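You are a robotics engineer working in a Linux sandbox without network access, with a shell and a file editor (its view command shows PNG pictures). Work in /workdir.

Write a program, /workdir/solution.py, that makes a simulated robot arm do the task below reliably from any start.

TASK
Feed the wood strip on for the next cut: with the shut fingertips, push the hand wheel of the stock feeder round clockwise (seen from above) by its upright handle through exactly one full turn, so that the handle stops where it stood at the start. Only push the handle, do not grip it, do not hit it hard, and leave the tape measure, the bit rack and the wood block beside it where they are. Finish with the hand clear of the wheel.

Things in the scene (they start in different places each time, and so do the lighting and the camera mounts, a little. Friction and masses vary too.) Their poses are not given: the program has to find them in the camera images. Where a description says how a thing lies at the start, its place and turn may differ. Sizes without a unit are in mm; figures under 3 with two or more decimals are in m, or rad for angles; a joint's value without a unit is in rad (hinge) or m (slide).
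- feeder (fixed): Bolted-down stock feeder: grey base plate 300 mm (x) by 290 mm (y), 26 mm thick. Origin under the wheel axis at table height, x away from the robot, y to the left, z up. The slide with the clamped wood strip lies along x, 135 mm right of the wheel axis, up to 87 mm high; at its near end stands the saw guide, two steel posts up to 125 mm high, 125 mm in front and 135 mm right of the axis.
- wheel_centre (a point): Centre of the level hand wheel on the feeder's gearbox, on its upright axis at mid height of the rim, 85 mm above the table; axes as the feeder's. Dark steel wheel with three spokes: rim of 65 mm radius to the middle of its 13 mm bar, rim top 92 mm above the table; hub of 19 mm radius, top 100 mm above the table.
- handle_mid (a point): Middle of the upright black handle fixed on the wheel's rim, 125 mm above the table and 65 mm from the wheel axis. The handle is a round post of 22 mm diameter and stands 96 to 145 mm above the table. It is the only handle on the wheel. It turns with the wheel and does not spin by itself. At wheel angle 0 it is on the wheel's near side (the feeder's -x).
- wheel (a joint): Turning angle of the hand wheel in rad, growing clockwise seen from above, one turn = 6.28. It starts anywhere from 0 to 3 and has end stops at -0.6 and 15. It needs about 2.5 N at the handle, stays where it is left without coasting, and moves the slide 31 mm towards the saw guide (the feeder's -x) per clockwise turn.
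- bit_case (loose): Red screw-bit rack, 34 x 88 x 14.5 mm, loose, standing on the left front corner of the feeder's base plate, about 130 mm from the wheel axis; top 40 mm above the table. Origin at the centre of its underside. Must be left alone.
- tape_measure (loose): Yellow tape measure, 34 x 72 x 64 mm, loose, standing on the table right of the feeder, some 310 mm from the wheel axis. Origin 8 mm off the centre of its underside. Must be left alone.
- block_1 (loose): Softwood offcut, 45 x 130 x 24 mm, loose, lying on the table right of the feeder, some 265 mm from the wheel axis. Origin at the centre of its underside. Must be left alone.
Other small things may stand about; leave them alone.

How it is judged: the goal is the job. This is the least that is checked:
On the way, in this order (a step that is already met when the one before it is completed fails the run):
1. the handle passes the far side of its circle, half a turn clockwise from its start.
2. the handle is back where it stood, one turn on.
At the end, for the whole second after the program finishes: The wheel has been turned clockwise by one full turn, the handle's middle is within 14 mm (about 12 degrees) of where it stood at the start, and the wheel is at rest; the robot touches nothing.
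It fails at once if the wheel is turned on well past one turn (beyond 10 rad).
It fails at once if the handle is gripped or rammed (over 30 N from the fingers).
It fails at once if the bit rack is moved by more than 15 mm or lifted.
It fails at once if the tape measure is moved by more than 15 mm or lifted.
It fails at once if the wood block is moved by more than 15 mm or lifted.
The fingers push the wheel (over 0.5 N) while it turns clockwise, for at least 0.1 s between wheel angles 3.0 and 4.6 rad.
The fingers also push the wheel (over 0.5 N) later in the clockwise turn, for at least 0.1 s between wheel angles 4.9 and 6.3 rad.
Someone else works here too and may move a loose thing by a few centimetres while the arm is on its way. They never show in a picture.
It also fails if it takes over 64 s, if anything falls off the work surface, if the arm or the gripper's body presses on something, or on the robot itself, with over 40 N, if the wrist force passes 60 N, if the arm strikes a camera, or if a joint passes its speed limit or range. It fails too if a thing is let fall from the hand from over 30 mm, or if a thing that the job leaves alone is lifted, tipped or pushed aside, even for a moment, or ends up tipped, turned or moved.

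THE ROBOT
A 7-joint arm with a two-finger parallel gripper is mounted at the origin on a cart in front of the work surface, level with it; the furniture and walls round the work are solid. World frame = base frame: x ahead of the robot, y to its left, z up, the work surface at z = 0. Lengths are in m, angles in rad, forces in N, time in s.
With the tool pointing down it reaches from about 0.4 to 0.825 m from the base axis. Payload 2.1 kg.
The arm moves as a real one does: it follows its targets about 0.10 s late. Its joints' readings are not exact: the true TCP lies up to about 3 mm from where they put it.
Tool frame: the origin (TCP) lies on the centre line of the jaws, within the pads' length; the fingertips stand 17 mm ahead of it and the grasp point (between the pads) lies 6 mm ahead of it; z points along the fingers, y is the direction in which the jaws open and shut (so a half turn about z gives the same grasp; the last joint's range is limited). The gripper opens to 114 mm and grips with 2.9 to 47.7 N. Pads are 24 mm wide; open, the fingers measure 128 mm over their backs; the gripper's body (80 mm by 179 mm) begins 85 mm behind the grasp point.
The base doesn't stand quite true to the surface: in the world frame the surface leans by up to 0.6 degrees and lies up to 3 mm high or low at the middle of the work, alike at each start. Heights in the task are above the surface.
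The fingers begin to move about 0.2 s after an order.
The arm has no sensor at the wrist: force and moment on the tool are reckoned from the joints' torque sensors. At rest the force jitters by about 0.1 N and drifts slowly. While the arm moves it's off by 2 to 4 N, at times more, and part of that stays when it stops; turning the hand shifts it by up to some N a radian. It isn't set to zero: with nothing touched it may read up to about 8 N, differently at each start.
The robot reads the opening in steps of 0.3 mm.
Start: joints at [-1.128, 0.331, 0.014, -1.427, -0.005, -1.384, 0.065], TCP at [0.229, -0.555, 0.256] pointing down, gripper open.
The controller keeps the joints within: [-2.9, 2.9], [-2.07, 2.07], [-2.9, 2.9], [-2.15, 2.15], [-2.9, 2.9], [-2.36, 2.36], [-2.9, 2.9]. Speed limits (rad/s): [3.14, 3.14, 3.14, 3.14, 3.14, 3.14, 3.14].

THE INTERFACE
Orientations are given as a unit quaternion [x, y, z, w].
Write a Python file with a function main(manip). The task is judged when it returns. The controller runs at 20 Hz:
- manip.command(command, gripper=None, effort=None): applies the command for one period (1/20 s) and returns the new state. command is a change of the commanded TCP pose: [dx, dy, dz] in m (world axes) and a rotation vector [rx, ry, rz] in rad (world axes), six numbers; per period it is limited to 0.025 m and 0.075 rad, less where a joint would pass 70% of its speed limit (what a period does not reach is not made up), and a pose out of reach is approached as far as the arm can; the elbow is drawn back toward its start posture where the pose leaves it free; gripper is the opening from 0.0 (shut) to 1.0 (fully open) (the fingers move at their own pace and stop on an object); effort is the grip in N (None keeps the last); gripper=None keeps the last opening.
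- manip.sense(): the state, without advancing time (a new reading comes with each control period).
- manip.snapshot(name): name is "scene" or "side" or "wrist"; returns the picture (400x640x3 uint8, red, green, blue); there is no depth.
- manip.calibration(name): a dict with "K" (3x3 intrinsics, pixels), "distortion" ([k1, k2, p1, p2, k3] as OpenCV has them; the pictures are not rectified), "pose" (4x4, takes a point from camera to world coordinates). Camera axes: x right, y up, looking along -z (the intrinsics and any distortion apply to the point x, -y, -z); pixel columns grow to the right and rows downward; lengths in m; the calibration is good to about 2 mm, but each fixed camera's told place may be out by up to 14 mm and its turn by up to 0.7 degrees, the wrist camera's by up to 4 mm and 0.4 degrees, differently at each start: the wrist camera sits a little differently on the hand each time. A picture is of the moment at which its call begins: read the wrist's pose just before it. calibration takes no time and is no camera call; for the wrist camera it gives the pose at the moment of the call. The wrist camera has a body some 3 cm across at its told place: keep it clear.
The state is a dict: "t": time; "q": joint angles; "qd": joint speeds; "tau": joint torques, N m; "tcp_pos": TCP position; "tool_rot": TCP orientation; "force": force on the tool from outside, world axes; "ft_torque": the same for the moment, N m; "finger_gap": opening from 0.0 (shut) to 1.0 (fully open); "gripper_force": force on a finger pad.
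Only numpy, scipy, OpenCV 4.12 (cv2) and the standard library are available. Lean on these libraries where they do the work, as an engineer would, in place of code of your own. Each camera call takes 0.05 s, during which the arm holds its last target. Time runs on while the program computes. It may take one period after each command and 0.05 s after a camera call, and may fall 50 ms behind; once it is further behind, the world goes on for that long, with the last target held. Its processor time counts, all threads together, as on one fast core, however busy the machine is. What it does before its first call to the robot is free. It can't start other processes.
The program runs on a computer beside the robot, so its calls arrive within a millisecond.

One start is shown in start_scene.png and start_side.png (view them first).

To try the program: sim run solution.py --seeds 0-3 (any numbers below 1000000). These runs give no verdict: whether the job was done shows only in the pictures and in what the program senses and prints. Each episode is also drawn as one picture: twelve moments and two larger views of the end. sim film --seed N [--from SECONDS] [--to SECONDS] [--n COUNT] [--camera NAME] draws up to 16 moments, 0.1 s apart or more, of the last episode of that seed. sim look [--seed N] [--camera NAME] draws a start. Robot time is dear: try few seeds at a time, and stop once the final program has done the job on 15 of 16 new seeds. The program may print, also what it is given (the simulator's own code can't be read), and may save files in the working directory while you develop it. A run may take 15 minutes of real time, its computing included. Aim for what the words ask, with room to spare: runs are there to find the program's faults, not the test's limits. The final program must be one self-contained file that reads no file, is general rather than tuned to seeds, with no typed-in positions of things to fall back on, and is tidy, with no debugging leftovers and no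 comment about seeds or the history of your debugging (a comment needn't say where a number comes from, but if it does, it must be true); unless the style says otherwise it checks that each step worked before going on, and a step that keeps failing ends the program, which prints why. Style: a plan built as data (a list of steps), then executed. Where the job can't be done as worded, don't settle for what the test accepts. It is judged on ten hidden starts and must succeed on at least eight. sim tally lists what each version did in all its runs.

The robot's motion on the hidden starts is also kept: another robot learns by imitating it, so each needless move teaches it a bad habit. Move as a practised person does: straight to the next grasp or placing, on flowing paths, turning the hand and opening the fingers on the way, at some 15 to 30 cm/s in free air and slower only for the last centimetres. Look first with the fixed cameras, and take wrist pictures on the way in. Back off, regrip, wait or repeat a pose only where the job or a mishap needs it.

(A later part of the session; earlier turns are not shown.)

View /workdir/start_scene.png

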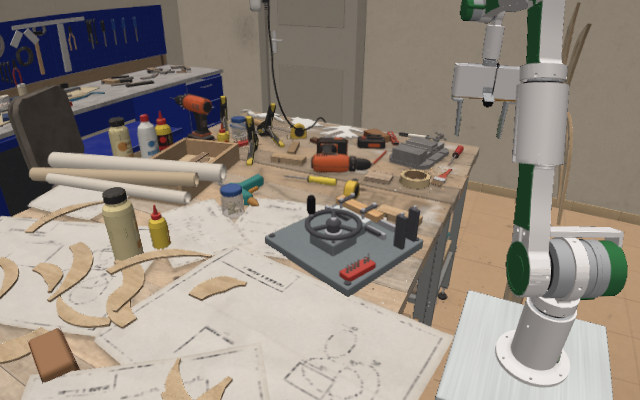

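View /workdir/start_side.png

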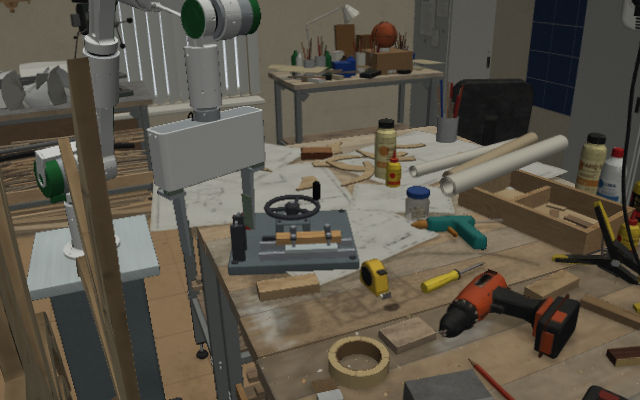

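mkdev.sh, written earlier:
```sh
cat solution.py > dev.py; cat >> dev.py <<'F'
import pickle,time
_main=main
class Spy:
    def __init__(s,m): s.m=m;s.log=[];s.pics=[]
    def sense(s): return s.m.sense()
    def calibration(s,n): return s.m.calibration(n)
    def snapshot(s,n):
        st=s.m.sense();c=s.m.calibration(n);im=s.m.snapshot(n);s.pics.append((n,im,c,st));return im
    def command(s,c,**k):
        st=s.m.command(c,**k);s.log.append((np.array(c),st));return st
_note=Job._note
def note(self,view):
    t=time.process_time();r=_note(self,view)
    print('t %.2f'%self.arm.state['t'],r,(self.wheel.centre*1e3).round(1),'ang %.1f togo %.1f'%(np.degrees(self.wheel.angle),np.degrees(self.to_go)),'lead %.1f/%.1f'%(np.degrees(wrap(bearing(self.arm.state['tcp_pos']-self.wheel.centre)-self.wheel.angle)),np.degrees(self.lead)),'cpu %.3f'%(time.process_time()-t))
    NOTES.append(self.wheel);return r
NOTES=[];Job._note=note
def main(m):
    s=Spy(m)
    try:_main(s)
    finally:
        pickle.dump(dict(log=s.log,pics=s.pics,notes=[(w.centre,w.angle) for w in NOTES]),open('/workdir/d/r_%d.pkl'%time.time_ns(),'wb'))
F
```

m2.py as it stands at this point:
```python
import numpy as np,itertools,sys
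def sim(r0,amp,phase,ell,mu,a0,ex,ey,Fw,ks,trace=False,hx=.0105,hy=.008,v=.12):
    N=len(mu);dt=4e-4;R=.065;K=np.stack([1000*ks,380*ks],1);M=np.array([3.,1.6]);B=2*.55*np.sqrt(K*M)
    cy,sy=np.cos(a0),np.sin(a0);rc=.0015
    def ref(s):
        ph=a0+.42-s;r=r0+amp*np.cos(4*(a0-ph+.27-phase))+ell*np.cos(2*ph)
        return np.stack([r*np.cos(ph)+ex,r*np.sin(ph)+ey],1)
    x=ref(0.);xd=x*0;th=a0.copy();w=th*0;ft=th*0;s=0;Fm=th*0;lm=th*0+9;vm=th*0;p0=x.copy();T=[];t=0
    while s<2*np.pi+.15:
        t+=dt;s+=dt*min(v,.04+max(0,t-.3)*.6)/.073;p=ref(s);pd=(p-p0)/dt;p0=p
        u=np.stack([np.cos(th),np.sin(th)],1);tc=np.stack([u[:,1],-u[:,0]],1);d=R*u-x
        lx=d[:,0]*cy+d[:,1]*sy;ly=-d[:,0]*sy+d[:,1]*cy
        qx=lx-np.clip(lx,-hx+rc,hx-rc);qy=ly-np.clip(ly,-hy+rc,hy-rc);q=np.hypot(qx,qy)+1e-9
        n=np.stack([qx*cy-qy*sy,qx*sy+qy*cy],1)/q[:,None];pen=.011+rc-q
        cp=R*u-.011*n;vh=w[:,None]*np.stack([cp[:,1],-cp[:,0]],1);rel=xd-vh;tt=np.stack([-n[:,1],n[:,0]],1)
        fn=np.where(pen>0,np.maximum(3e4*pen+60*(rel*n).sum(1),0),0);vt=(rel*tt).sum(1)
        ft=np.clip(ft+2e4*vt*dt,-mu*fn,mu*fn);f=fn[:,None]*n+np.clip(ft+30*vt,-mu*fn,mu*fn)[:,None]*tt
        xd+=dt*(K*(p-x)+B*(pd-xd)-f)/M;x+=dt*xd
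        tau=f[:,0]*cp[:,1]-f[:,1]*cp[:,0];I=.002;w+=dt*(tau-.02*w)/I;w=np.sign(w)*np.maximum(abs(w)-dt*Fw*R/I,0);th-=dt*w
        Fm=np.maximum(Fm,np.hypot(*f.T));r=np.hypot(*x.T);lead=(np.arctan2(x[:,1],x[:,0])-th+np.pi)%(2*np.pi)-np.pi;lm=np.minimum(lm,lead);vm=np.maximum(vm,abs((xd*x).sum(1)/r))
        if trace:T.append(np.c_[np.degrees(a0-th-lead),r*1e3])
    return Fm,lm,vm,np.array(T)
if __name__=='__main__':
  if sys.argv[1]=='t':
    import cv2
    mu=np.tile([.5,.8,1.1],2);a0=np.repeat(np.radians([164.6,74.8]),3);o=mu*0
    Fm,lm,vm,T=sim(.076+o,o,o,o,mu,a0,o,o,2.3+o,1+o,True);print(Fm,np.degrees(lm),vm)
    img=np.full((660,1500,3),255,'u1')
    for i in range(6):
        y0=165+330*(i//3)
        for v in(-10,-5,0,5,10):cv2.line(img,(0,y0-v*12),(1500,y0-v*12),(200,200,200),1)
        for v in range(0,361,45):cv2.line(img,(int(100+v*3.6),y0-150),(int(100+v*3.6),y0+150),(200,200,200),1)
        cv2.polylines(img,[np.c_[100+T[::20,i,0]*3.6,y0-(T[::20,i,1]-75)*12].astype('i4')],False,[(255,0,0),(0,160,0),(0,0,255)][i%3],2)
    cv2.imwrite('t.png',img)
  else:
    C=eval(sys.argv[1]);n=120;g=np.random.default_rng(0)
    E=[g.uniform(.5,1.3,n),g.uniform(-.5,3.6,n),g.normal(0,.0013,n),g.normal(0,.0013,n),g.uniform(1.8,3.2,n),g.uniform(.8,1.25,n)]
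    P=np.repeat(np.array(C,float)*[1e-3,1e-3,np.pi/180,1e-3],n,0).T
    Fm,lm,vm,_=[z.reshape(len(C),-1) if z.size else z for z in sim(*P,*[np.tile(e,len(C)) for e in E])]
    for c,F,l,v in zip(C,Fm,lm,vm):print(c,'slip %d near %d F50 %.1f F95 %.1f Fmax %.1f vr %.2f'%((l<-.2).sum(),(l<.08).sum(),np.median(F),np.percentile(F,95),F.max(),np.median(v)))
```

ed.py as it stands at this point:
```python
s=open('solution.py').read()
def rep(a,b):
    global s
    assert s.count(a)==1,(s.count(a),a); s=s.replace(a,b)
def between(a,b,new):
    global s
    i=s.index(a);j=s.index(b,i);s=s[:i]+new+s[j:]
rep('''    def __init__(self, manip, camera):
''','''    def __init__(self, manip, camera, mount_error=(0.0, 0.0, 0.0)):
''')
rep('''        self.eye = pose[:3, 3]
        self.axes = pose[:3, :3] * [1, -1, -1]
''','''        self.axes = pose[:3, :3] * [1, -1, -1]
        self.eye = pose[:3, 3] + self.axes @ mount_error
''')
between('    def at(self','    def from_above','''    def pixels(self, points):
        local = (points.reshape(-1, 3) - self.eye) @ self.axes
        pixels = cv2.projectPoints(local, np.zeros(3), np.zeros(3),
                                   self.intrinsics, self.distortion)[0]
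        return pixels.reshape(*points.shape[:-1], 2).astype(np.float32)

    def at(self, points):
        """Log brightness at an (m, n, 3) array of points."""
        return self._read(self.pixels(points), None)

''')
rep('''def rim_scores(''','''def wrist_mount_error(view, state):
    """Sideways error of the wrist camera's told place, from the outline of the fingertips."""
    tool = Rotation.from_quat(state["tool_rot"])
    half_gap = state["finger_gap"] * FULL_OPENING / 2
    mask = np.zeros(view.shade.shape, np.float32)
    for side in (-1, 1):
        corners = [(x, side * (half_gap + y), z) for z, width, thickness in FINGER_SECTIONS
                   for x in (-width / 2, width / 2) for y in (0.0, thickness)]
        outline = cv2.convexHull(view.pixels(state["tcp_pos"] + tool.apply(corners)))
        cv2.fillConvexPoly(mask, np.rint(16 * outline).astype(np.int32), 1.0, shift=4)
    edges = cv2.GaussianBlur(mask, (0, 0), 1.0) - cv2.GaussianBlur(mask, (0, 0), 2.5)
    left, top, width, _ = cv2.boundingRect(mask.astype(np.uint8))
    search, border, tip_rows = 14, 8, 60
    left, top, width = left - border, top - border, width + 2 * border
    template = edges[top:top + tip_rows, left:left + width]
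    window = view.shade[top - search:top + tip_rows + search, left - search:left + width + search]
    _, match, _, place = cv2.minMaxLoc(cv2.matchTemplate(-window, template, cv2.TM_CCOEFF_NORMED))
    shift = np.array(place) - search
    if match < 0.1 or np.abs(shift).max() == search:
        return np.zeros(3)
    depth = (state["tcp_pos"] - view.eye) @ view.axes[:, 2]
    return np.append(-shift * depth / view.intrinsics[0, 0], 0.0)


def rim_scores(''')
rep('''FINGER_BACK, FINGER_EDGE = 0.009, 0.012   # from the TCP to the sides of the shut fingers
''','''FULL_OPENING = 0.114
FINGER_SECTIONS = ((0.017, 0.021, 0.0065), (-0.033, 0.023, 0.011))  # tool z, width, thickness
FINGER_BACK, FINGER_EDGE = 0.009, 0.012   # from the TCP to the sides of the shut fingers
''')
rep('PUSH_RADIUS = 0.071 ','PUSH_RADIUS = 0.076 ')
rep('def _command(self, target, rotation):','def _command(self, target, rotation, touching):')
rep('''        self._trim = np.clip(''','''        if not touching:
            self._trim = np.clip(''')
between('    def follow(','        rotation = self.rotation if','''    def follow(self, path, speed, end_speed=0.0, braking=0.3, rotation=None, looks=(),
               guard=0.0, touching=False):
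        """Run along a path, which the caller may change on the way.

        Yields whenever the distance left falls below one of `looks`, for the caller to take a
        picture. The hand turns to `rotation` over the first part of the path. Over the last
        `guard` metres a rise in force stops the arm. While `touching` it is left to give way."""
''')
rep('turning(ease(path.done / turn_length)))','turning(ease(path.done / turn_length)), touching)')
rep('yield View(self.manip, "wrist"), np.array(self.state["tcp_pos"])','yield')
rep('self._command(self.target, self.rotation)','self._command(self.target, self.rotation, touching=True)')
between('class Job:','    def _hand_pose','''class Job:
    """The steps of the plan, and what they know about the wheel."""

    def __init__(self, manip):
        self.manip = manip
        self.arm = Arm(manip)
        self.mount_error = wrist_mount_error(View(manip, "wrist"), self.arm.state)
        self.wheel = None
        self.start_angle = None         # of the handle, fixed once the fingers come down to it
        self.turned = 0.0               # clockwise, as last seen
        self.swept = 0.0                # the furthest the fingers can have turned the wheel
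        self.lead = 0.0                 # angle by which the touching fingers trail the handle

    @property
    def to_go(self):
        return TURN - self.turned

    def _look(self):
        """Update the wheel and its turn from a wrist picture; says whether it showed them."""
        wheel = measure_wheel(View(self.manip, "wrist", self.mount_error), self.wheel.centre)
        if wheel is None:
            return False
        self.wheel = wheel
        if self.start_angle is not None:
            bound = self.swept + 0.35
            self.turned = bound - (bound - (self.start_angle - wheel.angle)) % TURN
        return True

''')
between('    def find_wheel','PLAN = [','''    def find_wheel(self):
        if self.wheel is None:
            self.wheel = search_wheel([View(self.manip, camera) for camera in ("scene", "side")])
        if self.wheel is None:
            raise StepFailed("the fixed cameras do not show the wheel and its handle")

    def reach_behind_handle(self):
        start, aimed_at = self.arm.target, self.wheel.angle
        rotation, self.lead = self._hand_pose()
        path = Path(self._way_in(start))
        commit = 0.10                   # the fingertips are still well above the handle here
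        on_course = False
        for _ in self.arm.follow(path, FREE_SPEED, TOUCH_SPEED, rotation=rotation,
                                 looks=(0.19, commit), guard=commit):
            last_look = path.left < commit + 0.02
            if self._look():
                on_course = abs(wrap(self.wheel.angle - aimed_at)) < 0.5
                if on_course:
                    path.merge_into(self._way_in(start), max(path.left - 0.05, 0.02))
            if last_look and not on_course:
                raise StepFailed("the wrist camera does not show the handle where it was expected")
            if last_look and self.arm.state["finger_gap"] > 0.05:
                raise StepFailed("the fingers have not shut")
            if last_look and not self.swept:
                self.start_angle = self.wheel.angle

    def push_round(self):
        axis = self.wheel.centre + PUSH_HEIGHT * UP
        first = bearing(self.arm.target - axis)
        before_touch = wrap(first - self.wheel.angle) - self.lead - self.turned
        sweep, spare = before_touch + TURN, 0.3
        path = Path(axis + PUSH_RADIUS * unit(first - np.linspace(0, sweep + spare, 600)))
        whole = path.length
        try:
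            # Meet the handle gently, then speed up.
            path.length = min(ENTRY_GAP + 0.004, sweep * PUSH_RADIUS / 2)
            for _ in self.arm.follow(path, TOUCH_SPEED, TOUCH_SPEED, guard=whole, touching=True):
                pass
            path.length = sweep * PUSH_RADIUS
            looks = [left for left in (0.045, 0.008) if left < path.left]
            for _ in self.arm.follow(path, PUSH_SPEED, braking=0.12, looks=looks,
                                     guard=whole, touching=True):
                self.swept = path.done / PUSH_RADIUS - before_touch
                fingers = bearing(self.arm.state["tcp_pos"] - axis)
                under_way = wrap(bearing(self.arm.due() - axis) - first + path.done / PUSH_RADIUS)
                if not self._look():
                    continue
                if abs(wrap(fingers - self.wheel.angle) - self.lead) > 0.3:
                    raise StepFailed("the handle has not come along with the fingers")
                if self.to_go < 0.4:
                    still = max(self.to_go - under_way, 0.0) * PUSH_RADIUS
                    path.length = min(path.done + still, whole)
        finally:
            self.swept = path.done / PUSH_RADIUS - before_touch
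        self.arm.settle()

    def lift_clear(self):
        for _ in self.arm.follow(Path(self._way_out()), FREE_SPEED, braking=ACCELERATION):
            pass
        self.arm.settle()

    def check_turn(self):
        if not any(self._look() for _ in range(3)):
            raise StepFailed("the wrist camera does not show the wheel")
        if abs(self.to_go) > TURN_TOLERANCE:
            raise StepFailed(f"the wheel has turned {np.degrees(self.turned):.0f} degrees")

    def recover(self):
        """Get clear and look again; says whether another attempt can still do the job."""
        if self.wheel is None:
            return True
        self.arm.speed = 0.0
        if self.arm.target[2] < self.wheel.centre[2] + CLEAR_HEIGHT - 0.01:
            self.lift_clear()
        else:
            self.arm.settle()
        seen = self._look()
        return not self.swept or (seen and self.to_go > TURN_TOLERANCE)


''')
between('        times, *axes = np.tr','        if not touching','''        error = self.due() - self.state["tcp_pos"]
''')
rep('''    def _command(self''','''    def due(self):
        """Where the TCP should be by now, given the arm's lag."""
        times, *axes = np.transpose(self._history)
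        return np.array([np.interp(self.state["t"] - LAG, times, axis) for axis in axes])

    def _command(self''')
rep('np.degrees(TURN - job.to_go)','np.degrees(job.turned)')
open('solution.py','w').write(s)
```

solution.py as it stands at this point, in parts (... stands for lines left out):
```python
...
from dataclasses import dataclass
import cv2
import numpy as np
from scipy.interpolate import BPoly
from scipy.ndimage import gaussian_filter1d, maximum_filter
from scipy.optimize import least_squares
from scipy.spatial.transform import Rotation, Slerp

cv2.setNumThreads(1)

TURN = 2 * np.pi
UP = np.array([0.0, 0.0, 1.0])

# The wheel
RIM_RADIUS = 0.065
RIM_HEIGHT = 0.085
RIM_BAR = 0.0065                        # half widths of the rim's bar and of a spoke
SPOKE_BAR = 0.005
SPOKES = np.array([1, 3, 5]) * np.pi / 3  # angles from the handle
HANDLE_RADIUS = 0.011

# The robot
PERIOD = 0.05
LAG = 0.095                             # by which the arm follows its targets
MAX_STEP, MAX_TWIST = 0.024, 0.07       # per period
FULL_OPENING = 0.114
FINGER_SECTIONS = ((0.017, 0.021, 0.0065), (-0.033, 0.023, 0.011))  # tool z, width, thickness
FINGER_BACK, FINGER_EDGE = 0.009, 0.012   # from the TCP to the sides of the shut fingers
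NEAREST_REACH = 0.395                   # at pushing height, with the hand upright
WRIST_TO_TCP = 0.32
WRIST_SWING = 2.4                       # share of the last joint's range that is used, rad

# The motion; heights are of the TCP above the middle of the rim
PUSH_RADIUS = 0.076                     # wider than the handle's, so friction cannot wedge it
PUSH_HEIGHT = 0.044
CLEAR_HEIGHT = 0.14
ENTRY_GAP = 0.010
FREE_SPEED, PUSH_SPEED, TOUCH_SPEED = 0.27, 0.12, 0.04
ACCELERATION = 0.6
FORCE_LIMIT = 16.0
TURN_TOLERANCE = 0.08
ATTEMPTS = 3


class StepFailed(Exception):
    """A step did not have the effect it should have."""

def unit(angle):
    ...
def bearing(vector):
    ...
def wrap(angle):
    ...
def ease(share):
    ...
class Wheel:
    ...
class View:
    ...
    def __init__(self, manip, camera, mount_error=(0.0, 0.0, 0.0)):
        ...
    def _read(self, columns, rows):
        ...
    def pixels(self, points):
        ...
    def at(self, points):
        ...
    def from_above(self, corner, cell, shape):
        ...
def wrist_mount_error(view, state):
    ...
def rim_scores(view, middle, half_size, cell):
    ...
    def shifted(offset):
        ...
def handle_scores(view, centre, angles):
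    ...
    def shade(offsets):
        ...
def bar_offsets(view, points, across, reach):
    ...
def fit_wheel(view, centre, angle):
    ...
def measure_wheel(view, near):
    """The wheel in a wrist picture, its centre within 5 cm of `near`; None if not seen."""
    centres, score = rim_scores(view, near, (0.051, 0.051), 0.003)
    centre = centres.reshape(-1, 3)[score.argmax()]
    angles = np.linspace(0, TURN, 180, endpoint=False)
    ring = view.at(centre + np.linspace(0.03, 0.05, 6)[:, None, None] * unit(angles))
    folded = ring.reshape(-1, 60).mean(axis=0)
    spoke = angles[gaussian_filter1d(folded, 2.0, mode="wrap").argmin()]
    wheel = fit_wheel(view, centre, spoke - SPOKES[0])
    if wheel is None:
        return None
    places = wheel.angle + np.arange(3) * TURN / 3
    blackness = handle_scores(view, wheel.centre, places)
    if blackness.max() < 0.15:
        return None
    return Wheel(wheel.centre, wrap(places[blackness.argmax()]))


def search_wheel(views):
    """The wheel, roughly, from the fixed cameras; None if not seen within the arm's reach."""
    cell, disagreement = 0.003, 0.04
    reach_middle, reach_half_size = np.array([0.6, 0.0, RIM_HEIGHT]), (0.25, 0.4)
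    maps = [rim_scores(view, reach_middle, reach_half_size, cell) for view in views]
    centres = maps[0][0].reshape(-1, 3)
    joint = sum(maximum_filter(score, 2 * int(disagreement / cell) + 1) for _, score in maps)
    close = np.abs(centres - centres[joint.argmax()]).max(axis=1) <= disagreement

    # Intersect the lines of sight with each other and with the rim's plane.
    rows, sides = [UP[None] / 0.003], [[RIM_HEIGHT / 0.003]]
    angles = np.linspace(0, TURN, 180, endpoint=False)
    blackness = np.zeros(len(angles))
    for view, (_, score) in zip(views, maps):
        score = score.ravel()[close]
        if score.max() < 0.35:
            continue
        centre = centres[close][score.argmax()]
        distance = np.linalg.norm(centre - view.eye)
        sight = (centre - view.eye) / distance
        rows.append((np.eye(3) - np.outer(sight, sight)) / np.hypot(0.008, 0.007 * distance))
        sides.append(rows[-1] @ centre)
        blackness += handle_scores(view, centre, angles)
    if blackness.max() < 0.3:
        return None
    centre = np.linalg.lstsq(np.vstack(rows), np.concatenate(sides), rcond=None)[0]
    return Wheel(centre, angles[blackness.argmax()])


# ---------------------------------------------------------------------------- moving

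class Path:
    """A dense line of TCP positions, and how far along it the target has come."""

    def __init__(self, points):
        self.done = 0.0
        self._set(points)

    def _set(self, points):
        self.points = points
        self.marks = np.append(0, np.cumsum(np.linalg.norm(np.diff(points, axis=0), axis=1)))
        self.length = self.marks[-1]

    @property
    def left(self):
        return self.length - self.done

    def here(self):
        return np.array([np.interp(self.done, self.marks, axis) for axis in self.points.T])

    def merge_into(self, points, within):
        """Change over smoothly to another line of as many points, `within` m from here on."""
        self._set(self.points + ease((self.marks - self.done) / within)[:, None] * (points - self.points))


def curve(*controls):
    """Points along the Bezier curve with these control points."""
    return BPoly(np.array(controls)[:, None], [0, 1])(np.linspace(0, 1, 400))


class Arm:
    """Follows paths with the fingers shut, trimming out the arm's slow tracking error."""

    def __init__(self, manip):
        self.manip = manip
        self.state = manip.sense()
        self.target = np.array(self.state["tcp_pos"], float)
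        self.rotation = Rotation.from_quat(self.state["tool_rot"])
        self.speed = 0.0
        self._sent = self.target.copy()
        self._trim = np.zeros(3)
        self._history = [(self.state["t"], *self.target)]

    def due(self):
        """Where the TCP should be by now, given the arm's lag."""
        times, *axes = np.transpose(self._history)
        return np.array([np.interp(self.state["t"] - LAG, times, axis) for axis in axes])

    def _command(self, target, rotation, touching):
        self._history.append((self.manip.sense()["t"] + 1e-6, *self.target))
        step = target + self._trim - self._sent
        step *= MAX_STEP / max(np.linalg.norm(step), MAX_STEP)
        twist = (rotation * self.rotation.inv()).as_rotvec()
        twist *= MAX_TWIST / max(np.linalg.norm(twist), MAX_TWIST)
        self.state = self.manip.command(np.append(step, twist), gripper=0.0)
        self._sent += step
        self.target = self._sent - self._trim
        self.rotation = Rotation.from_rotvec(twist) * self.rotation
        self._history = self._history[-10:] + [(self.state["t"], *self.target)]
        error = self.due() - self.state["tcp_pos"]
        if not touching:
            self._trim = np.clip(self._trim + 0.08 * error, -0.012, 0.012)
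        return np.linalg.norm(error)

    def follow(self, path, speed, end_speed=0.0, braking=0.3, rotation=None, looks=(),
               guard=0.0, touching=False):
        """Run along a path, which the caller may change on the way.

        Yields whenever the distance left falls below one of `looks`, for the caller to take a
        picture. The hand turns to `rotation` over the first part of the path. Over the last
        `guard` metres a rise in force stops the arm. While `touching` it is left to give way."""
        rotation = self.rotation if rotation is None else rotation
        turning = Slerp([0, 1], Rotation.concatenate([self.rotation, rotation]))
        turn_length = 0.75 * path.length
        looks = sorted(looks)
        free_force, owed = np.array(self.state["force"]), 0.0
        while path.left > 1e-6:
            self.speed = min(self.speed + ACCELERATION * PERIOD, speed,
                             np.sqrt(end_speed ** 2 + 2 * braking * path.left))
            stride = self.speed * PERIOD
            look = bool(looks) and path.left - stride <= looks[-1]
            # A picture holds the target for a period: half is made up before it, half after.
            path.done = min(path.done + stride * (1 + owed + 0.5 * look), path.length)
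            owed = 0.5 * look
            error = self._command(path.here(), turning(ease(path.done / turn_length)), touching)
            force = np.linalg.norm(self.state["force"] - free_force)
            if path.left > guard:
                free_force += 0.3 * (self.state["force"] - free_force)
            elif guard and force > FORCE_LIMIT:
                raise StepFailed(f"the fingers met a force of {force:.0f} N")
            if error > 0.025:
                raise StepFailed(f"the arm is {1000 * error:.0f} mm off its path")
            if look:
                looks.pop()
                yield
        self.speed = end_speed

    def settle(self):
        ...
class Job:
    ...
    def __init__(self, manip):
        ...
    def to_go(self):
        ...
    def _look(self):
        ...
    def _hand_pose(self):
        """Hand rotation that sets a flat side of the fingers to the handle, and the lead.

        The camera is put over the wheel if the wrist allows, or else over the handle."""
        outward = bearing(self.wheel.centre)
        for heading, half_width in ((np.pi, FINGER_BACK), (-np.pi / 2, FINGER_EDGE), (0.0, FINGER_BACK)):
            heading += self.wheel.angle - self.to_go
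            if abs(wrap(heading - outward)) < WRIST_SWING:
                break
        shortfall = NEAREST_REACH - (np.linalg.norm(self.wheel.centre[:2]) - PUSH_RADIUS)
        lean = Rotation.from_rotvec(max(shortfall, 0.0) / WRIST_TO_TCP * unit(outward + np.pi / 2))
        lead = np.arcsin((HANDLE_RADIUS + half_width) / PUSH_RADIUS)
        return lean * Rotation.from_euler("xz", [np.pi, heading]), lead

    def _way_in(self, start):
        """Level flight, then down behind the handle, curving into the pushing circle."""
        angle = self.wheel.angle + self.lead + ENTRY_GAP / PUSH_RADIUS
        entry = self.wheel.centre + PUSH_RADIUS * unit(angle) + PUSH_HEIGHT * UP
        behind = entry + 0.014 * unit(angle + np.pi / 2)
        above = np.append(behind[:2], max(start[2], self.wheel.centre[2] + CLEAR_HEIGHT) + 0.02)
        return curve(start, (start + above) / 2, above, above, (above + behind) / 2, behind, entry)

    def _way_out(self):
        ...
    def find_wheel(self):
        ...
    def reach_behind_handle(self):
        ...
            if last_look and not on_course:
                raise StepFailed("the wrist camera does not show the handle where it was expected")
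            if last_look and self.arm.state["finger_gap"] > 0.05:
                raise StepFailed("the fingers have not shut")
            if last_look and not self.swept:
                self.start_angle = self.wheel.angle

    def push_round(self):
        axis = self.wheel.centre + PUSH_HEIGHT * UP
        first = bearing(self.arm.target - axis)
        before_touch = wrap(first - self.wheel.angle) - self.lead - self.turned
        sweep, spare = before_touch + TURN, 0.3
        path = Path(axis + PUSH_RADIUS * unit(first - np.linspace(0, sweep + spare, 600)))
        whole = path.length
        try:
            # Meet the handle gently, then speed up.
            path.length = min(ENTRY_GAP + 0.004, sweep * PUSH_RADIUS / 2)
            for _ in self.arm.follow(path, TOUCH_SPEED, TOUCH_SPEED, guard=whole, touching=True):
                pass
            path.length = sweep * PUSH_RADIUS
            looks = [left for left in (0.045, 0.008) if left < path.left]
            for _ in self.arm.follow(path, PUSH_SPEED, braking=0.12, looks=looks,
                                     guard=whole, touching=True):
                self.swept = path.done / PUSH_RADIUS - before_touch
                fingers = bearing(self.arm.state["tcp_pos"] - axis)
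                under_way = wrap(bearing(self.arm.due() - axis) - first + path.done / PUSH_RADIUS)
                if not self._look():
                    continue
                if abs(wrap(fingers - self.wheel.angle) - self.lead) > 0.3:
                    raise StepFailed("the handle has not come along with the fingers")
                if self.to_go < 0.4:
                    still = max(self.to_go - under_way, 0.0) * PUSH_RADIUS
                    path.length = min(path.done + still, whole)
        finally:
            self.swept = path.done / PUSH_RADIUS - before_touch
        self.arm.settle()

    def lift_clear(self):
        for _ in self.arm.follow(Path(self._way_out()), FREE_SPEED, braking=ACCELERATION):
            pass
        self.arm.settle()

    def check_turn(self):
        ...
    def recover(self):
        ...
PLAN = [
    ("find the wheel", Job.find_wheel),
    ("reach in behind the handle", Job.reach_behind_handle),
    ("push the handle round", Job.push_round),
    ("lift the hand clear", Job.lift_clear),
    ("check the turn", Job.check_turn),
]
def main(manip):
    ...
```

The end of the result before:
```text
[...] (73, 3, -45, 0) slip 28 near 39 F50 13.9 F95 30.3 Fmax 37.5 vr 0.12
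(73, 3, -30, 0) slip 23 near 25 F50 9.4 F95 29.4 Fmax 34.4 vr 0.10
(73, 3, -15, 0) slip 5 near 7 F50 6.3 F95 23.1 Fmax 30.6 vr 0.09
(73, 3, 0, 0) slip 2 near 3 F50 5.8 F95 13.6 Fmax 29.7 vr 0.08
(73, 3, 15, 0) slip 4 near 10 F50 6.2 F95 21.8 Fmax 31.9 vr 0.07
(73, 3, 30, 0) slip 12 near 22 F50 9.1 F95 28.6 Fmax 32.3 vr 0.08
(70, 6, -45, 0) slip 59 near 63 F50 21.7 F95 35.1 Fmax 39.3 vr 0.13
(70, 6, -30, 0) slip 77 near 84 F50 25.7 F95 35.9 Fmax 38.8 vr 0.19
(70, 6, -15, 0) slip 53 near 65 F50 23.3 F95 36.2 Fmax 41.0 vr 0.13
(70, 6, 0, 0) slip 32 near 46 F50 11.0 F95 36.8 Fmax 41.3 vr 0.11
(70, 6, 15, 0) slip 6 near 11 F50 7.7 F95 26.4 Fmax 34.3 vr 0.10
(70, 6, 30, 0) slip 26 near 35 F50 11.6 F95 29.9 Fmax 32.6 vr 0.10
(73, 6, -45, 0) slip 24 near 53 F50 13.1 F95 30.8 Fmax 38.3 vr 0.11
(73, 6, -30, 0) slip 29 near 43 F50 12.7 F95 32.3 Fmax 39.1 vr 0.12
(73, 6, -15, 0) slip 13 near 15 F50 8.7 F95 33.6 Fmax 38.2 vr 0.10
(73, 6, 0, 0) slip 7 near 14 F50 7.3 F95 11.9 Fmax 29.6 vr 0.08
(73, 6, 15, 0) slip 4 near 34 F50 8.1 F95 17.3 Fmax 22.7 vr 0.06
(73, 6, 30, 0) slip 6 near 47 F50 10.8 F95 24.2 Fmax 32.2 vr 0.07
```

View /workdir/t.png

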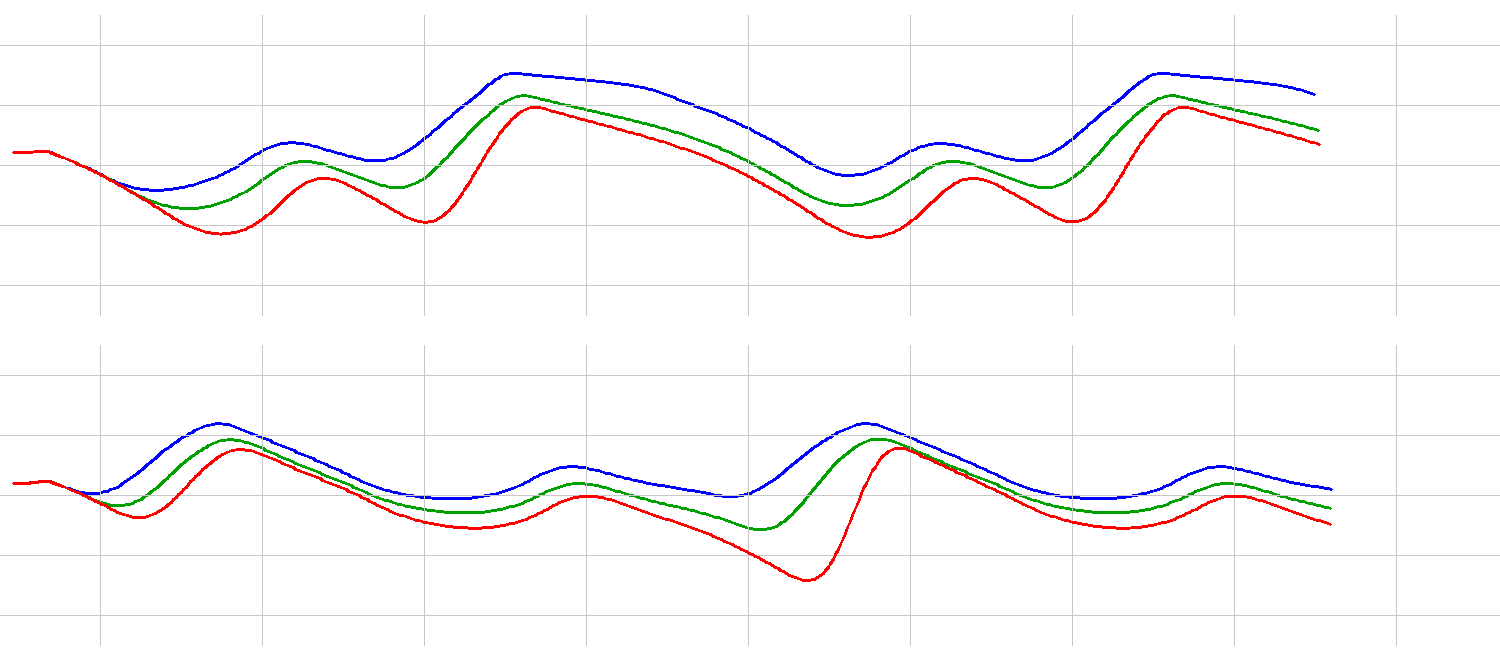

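```bash
cd /workdir; cat > m3.py <<'E'
import numpy as np,sys
def sim(r0,amp,phase,gain,v,rot,mu,a0,ex,ey,Fw,ks,hx,hy,d0):
    N=len(mu);dt=4e-4;R=.065;K=np.stack([1000*ks,380*ks],1);M=np.array([2.5,1.2]);B=2*.4*np.sqrt(K*M);rc=.0015
    def yaw(s): # rot=1: face aligned at the end, start mismatch d0
        return np.where(rot>0,a0-s+(-d0)*(1-np.clip(s/6.28,0,1)),a0)
    def ref(s):
        ph=a0+.42-s;r=r0+amp*np.cos(4*(a0-ph+.27-phase))
        return np.stack([r*np.cos(ph)+ex,r*np.sin(ph)+ey],1)
    s=mu*0;x=ref(s);xd=x*0;th=a0.copy();w=th*0;ft=th*0;Fm=th*0;lm=th*0+9;vm=th*0;p0=x.copy();t=0
    c=th*0;cq=[c,c,c];cf=c*0;k=0
    while s.min()<2*np.pi+.15:
        t+=dt;s=np.minimum(s+dt*np.minimum(v,.04+max(0,t-.3)*.6)/.073,2*np.pi+.16);p=ref(s);u0=p/np.hypot(*p.T)[:,None]
        if k%125==0: cq=cq[1:]+[np.clip(gain*((p-x)*u0).sum(1),-.012,.012)]
        k+=1;cf=cf+(cq[1]-cf)*dt/.07;p=p+cf[:,None]*u0
        pd=(p-p0)/dt;p0=p;Y=yaw(s);cy,sy=np.cos(Y),np.sin(Y);wy=-rot*v/.073*(1-d0/6.28)*(s<6.28)
        u=np.stack([np.cos(th),np.sin(th)],1);d=R*u-x
        lx=d[:,0]*cy+d[:,1]*sy;ly=-d[:,0]*sy+d[:,1]*cy
        qx=lx-np.clip(lx,-hx+rc,hx-rc);qy=ly-np.clip(ly,-hy+rc,hy-rc);q=np.hypot(qx,qy)+1e-9
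        n=np.stack([qx*cy-qy*sy,qx*sy+qy*cy],1)/q[:,None];pen=.011+rc-q
        cp=R*u-.011*n;vh=w[:,None]*np.stack([cp[:,1],-cp[:,0]],1);e=cp-x;rel=xd+wy[:,None]*np.stack([-e[:,1],e[:,0]],1)-vh;tt=np.stack([-n[:,1],n[:,0]],1)
        fn=np.where(pen>0,np.maximum(3e4*pen+60*(rel*n).sum(1),0),0);vt=(rel*tt).sum(1)
        ft=np.clip(ft+2e4*vt*dt,-mu*fn,mu*fn);f=fn[:,None]*n+np.clip(ft+30*vt,-mu*fn,mu*fn)[:,None]*tt
        xd+=dt*(K*(p-x)+B*(pd-xd)-f)/M;x+=dt*xd
        tau=f[:,0]*cp[:,1]-f[:,1]*cp[:,0];I=.002;w+=dt*(tau-.02*w)/I;w=np.sign(w)*np.maximum(abs(w)-dt*Fw*R/I,0);th-=dt*w
        Fm=np.maximum(Fm,np.hypot(*f.T));r=np.hypot(*x.T);lead=(np.arctan2(x[:,1],x[:,0])-th+np.pi)%(2*np.pi)-np.pi;lm=np.minimum(lm,lead);vm=np.maximum(vm,abs((xd*x).sum(1)/r))
    return Fm,lm,vm
C=eval(sys.argv[1]);n=150;g=np.random.default_rng(0)
E=[g.uniform(.4,1.1,n),g.uniform(-.5,3.6,n),g.normal(0,.0013,n),g.normal(0,.0013,n),g.uniform(1.8,3.2,n),g.uniform(.8,1.25,n),g.uniform(.0102,.012,n),g.uniform(.007,.009,n),g.uniform(.7,2.27,n)]
P=np.repeat(np.array(C,float)*[1e-3,1e-3,np.pi/180,1,.01,1],n,0).T
Fm,lm,vm=[z.reshape(len(C),-1) for z in sim(*P,*[np.tile(e,len(C)) for e in E])]
for c,F,l,v in zip(C,Fm,lm,vm):print(c,'slip %d near %d F50 %.1f F95 %.1f Fmax %.1f vr %.2f'%((l<-.2).sum(),(l<.08).sum(),np.median(F),np.percentile(F,95),F.max(),np.median(v)))
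E
python3 m3.py "[(r,0,0,g,v,0) for r in (73,75,77) for g in (0,.5,1) for v in (12,)]" > o1 &
python3 m3.py "[(r,a,p,0,12,0) for r in (72,73.5,75) for a in (2,4) for p in (-5,5)]" > o2 &
python3 m3.py "[(r,a,p,g,9,0) for r in (73,75) for a in (0,3) for p in (0,) for g in (0,.6,1.2)]" > o3 &
python3 m3.py "[(r,0,0,g,10,1) for r in (68,70,72,74) for g in (0,.6)]" > o4 ; wait; cat o1 o2 o3 o4
```

```text
(73, 0, 0, 0, 12, 0) slip 12 near 17 F50 7.8 F95 27.6 Fmax 33.2 vr 0.12
(73, 0, 0, 0.5, 12, 0) slip 1 near 2 F50 6.4 F95 22.8 Fmax 43.4 vr 0.11
(73, 0, 0, 1, 12, 0) slip 1 near 3 F50 6.1 F95 29.0 Fmax 53.5 vr 0.10
(75, 0, 0, 0, 12, 0) slip 2 near 20 F50 5.7 F95 16.1 Fmax 26.9 vr 0.08
(75, 0, 0, 0.5, 12, 0) slip 0 near 7 F50 5.4 F95 11.8 Fmax 36.6 vr 0.07
(75, 0, 0, 1, 12, 0) slip 0 near 6 F50 5.3 F95 12.6 Fmax 63.7 vr 0.07
(77, 0, 0, 0, 12, 0) slip 14 near 66 F50 5.5 F95 10.6 Fmax 24.0 vr 0.06
(77, 0, 0, 0.5, 12, 0) slip 3 near 57 F50 5.6 F95 13.0 Fmax 38.9 vr 0.06
(77, 0, 0, 1, 12, 0) slip 1 near 38 F50 5.5 F95 12.5 Fmax 35.2 vr 0.05
(72, 2, -5, 0, 12, 0) slip 8 near 9 F50 6.5 F95 24.1 Fmax 32.2 vr 0.11
(72, 2, 5, 0, 12, 0) slip 6 near 8 F50 6.4 F95 24.4 Fmax 32.7 vr 0.11
(72, 4, -5, 0, 12, 0) slip 7 near 10 F50 5.7 F95 25.7 Fmax 35.1 vr 0.10
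(72, 4, 5, 0, 12, 0) slip 1 near 3 F50 5.3 F95 12.8 Fmax 32.0 vr 0.10
(73.5, 2, -5, 0, 12, 0) slip 2 near 3 F50 5.3 F95 13.1 Fmax 30.6 vr 0.09
(73.5, 2, 5, 0, 12, 0) slip 2 near 4 F50 5.3 F95 14.0 Fmax 26.1 vr 0.09
(73.5, 4, -5, 0, 12, 0) slip 4 near 4 F50 5.3 F95 8.1 Fmax 32.8 vr 0.09
(73.5, 4, 5, 0, 12, 0) slip 3 near 16 F50 5.3 F95 9.8 Fmax 24.3 vr 0.08
(75, 2, -5, 0, 12, 0) slip 3 near 4 F50 5.1 F95 8.4 Fmax 23.8 vr 0.07
(75, 2, 5, 0, 12, 0) slip 3 near 20 F50 5.3 F95 10.2 Fmax 25.5 vr 0.07
(75, 4, -5, 0, 12, 0) slip 9 near 18 F50 5.6 F95 7.9 Fmax 12.1 vr 0.08
(75, 4, 5, 0, 12, 0) slip 18 near 49 F50 5.7 F95 11.1 Fmax 16.8 vr 0.07
(73, 0, 0, 0, 9, 0) slip 10 near 16 F50 7.7 F95 27.4 Fmax 33.1 vr 0.11
(73, 0, 0, 0.6, 9, 0) slip 1 near 2 F50 5.9 F95 30.6 Fmax 43.1 vr 0.09
(73, 0, 0, 1.2, 9, 0) slip 1 near 1 F50 5.4 F95 27.6 Fmax 52.4 vr 0.07
(73, 3, 0, 0, 9, 0) slip 1 near 1 F50 5.2 F95 10.9 Fmax 23.9 vr 0.08
(73, 3, 0, 0.6, 9, 0) slip 0 near 1 F50 5.1 F95 7.4 Fmax 58.8 vr 0.08
(73, 3, 0, 1.2, 9, 0) slip 0 near 0 F50 5.1 F95 7.4 Fmax 36.2 vr 0.08
(75, 0, 0, 0, 9, 0) slip 2 near 19 F50 5.6 F95 16.1 Fmax 26.9 vr 0.07
(75, 0, 0, 0.6, 9, 0) slip 0 near 2 F50 5.1 F95 13.0 Fmax 36.3 vr 0.06
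(75, 0, 0, 1.2, 9, 0) slip 0 near 0 F50 5.1 F95 11.3 Fmax 60.3 vr 0.05
(75, 3, 0, 0, 9, 0) slip 4 near 17 F50 5.2 F95 8.9 Fmax 24.0 vr 0.06
(75, 3, 0, 0.6, 9, 0) slip 2 near 8 F50 5.0 F95 6.9 Fmax 20.8 vr 0.06
(75, 3, 0, 1.2, 9, 0) slip 2 near 6 F50 5.2 F95 7.8 Fmax 17.2 vr 0.06
(68, 0, 0, 0, 10, 1) slip 0 near 0 F50 5.6 F95 14.8 Fmax 20.6 vr 0.03
(68, 0, 0, 0.6, 10, 1) slip 0 near 0 F50 5.6 F95 11.3 Fmax 26.9 vr 0.04
(70, 0, 0, 0, 10, 1) slip 0 near 1 F50 5.3 F95 8.9 Fmax 19.2 vr 0.03
(70, 0, 0, 0.6, 10, 1) slip 0 near 0 F50 5.3 F95 8.3 Fmax 17.4 vr 0.03
(72, 0, 0, 0, 10, 1) slip 0 near 1 F50 5.1 F95 7.3 Fmax 19.7 vr 0.02
(72, 0, 0, 0.6, 10, 1) slip 0 near 0 F50 5.1 F95 7.0 Fmax 11.6 vr 0.02
(74, 0, 0, 0, 10, 1) slip 2 near 7 F50 4.9 F95 8.5 Fmax 12.8 vr 0.02
(74, 0, 0, 0.6, 10, 1) slip 0 near 1 F50 4.9 F95 6.8 Fmax 12.6 vr 0.02
```

```bash
cd /workdir; cat > ed2.py <<'E'
exec(open('ed.py').read().split("rep('''    def __init__")[0])
between('PUSH_RADIUS = 0.076','PUSH_HEIGHT','''PUSH_RADIUS = 0.0735                    # wider than the handle's, so friction cannot wedge it
PUSH_LOBE = 0.003                       # extra width while a flat side slides across the handle
''')
rep('0.27, 0.12, 0.04','0.27, 0.105, 0.04')
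rep('ENTRY_GAP = 0.010','ENTRY_GAP = 0.011')
rep('FINGER_BACK, FINGER_EDGE = 0.009, 0.012 ','FINGER_BACK, FINGER_EDGE = 0.008, 0.011 ')
rep('TURN_TOLERANCE = 0.08','TURN_TOLERANCE = 0.12')
between('class Path:','def curve(','''class Path:
    """A dense line of TCP positions, how far along it the target is, and where it is to stop."""

    def __init__(self, points):
        self.done = 0.0
        self._set(points)

    def _set(self, points):
        self.points = points
        self.marks = np.append(0, np.cumsum(np.linalg.norm(np.diff(points, axis=0), axis=1)))
        self.stop = self.marks[-1]

    @property
    def left(self):
        return self.stop - self.done

    def here(self):
        return np.array([np.interp(self.done, self.marks, axis) for axis in self.points.T])

    def merge_into(self, points, within):
        """Change over smoothly to another line of as many points, `within` m from here on."""
        share = ease((self.marks - self.done) / within)
        self._set(self.points + share[:, None] * (points - self.points))


''')
s=s.replace('path.length','path.stop')
between('    def _command(self','    def follow(','''    def _command(self, target, rotation, touching):
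        """Send one target; returns the arm's distance from where it should be."""
        self._history.append((self.manip.sense()["t"] + 1e-6, *self.target))
        correction = self._trim + self._brace
        step = target + correction - self._sent
        step *= MAX_STEP / max(np.linalg.norm(step), MAX_STEP)
        twist = (rotation * self.rotation.inv()).as_rotvec()
        twist *= MAX_TWIST / max(np.linalg.norm(twist), MAX_TWIST)
        self.state = self.manip.command(np.append(step, twist), gripper=0.0)
        self._sent += step
        self.target = self._sent - correction
        self.rotation = Rotation.from_rotvec(twist) * self.rotation
        self._history = self._history[-10:] + [(self.state["t"], *self.target)]

        # A slow trim would wind up against the handle, so there the arm is only stiffened.
        error = self.due() - self.state["tcp_pos"]
        if touching:
            self._brace += 0.6 * (BRACING * error - self._brace)
        else:
            self._brace *= 0.7
            self._trim = np.clip(self._trim + 0.08 * error, -0.012, 0.012)
        return np.linalg.norm(error)

''')
rep('''        self._trim = np.zeros(3)
''','''        self._trim = np.zeros(3)
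        self._brace = np.zeros(3)
''')
rep('FULL_OPENING =','''BRACING = 0.6                           # share of its deflection the pushing arm is told to undo
FULL_OPENING =''')
rep(' While `touching` it is left to give way."""','"""')
rep('''    def _way_in(self''','''    def _push_points(self, angles):
        """TCP positions on the pushing loop at these bearings from the wheel axis."""
        square_on = self.wheel.angle - self.to_go + self.lead
        radii = PUSH_RADIUS + PUSH_LOBE * np.cos(4 * (np.asarray(angles) - square_on))
        return self.wheel.centre + radii[..., None] * unit(angles) + PUSH_HEIGHT * UP

    def _way_in(self''')
rep('entry = self.wheel.centre + PUSH_RADIUS * unit(angle) + PUSH_HEIGHT * UP','entry = self._push_points(angle)')
rep('/ PUSH_RADIUS)\n        return lean','/ (PUSH_RADIUS + PUSH_LOBE))\n        return lean')
between('    def push_round','    def lift_clear','''    def push_round(self):
        axis = self.wheel.centre
        first = bearing(self.arm.target - axis)
        gap = wrap(first - self.wheel.angle) - self.lead
        sweeps = np.linspace(0, gap + self.to_go + 0.3, 600)
        turns = sweeps - gap + self.turned   # how far each point of the path turns the wheel
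        path = Path(self._push_points(first - sweeps))
        pushing = dict(guard=np.inf, touching=True)
        try:
            # Meet the handle gently, then speed up.
            path.stop = np.interp(self.turned + 0.03, turns, path.marks)
            for _ in self.arm.follow(path, TOUCH_SPEED, TOUCH_SPEED, **pushing):
                pass
            path.stop = np.interp(TURN, turns, path.marks)
            looks = [left for left in (0.045, 0.007) if left < path.left]
            for _ in self.arm.follow(path, PUSH_SPEED, braking=0.12, looks=looks, **pushing):
                self.swept = np.interp(path.done, path.marks, turns)
                fingers = bearing(self.arm.state["tcp_pos"] - axis)
                under_way = wrap(bearing(self.arm.due() - axis) - bearing(self.arm.target - axis))
                if not self._look():
                    continue
                if abs(wrap(fingers - self.wheel.angle) - self.lead) > 0.3:
                    raise StepFailed("the handle has not come along with the fingers")
                if self.to_go < 0.4:
                    still = max(self.to_go - under_way, 0.0)
                    path.stop = np.interp(self.swept + still, turns, path.marks)
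        finally:
            self.swept = np.interp(path.done, path.marks, turns)
        self.arm.settle()

''')
between('    blackness = handle_scores(view, wheel.centre, places)','def search_wheel','''    tops = wheel.centre + RIM_RADIUS * unit(places) + 0.04 * UP
    across = 0.005 * unit(np.arange(6) * TURN / 6)
    rim = np.median(view.at(wheel.centre + RIM_RADIUS * unit(angles)[None]))
    blackness = rim - view.at(tops[:, None] + across).mean(axis=1)
    if DEBUG: print(blackness.round(2), handle_scores(view, wheel.centre, places).round(2))
    if blackness.max() < 0.15:
        return None
    return Wheel(wheel.centre, wrap(places[blackness.argmax()]))


''')
rep('TURN = 2 * np.pi\n','TURN = 2 * np.pi\nDEBUG = True\n')
open('solution.py','w').write(s)
E
python3 ed2.py; sh mkdev.sh; sim run dev.py --seeds 8,11,3,7; python3 k.py 4 >/dev/null
```

View /workdir/t.png

```text
seed 8: ran (10.5 s)
  peaks (forces smoothed over 0.04 s; joint_speed as a share of its limit): {'wrist_N': 8.3, 'joint_speed': 0.27}
  printed:
    [-0.43  0.99 -0.27] [-0.1   1.28  0.04]
    t 2.05 True [502.9  -7.9  84.5] ang 164.6 togo 360.0 lead 67.9/14.4 cpu 0.067 [ 1. -1.  0.]
    [-0.41  0.7   0.06] [-0.19  0.86  0.16]
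    t 2.40 True [503.1  -7.9  85. ] ang 164.6 togo 360.0 lead 51.1/14.4 cpu 0.023 [ 1. -1.  0.]
    [-0.2  -0.88  0.6 ] [ 0.13 -0.37  0.88]
    t 7.40 True [502.7  -8.1  85.5] ang -152.9 togo 42.5 lead 15.0/14.4 cpu 0.077 [ 1. -1.  0.]
    [-0.43  0.74 -0.39] [-0.03  0.9  -0.03]
    t 7.90 True [502.9  -8.2  86.1] ang 174.4 togo 9.8 lead 13.7/14.4 cpu 0.026 [ 1. -1.  0.]
    [-0.4   0.62 -0.19] [-0.16  0.75  0.05]
    t 9.15 True [502.9  -8.8  86.2] ang 162.9 togo -1.8 lead 24.3/14.4 cpu 0.022 [ 1. -1.  0.]
    Done: the wheel has turned 361.8 degrees.
seed 11: ran (10.77 s, 0.07 s of it while the program computed)
  peaks (forces smoothed over 0.04 s; joint_speed as a share of its limit): {'wrist_N': 8.26, 'joint_speed': 0.34}
  printed:
    [-0.49  0.77 -0.16] [-0.22  1.14  0.08]
    t 2.32 True [529.6 -80.8  82.9] ang 74.8 togo 360.0 lead 126.1/14.4 cpu 0.024 [-1.4 -2.4  0. ]
    [-0.46  0.97  0.  ] [-0.27  1.26  0.11]
    t 2.67 True [531.2 -80.3  81.1] ang 74.7 togo 360.0 lead 63.9/14.4 cpu 0.078 [-1.4 -2.4  0. ]
    [-0.46  1.01 -0.22] [-0.2   1.    0.15]
    t 7.67 True [530.6 -81.9  82.5] ang 112.7 togo 38.0 lead 17.4/14.4 cpu 0.031 [-1.4 -2.4  0. ]
    [-0.46  0.9  -0.21] [-0.1   1.14 -0.05]
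    t 8.17 True [530.8 -82.2  82.9] ang 84.6 togo 9.9 lead 12.4/14.4 cpu 0.116 [-1.4 -2.4  0. ]
    [-0.44  0.88 -0.12] [-0.27  1.04  0.04]
    t 9.42 True [530.  -82.2  82.7] ang 73.1 togo -1.6 lead 22.6/14.4 cpu 0.031 [-1.4 -2.4  0. ]
    Done: the wheel has turned 361.6 degrees.
seed 3: ran (10.55 s, 0.05 s of it while the program computed)
  peaks (forces smoothed over 0.04 s; joint_speed as a share of its limit): {'wrist_N': 6.9, 'joint_speed': 0.21}
  printed:
    [-0.47  0.89 -0.18] [-0.05  1.26 -0.07]
    t 2.05 True [ 584.3 -101.2   88. ] ang 134.8 togo 360.0 lead 76.8/14.4 cpu 0.105 [-0.5  0.   0. ]
    [-0.42  0.72  0.01] [-0.2   0.88  0.2 ]
    t 2.35 True [ 584.8 -100.9   87.2] ang 134.8 togo 360.0 lead 56.2/14.4 cpu 0.023 [-0.5  0.   0. ]
    [-0.8   0.71 -0.25] [-0.34  0.79  0.14]
    t 7.35 True [ 584.6 -101.2   86.9] ang 176.8 togo 42.0 lead 16.5/14.4 cpu 0.281 [-0.5  0.   0. ]
    [-0.44  0.59 -0.29] [-0.02  0.87 -0.1 ]
    t 7.90 True [ 584.9 -101.    87. ] ang 146.1 togo 11.3 lead 13.2/14.4 cpu 0.146 [-0.5  0.   0. ]
    [-0.39  0.6  -0.19] [-0.17  0.66  0.07]
    t 9.20 True [ 585.2 -100.8   86.6] ang 131.9 togo -2.9 lead 24.8/14.4 cpu 0.046 [-0.5  0.   0. ]
    Done: the wheel has turned 362.9 degrees.
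seed 7: ran (11.3 s)
  peaks (forces smoothed over 0.04 s; joint_speed as a share of its limit): {'wrist_N': 5.7, 'joint_speed': 0.28}
  printed:
    [ 0.81 -0.1  -0.15] [1.03 0.01 0.14]
    t 2.85 True [558.6  76.5  86. ] ang -1.4 togo 360.0 lead -100.5/16.7 cpu 0.025 [1. 0. 0.]
    [ 0.46 -0.5  -0.24] [ 0.76 -0.12  0.08]
    t 3.20 True [559.3  76.1  86.5] ang -1.4 togo 360.0 lead 18.9/16.7 cpu 0.026 [1. 0. 0.]
    [ 0.54 -0.45  0.32] [ 0.56 -0.31  0.11]
    t 8.20 True [559.7  76.   85.9] ang 42.5 togo 43.9 lead 17.5/16.7 cpu 0.246 [1. 0. 0.]
    [ 0.49 -0.33 -0.05] [ 0.78 -0.01  0.11]
    t 8.70 True [559.3  75.5  86.2] ang 7.6 togo 9.0 lead 16.3/16.7 cpu 0.031 [1. 0. 0.]
    [ 0.29 -0.49 -0.39] [ 0.63 -0.05 -0.23]
    t 9.95 True [559.4  75.8  86. ] ang -2.4 togo -1.0 lead 26.9/16.7 cpu 0.105 [1. 0. 0.]
    Done: the wheel has turned 361.0 degrees.
seed 3 drawn, picture: /workdir/pics/film_20_3.png
seed 7 drawn, picture: /workdir/pics/film_20_7.png
seed 8 drawn, picture: /workdir/pics/film_20_8.png
seed 11 drawn, picture: /workdir/pics/film_20_11.png
4 run
```

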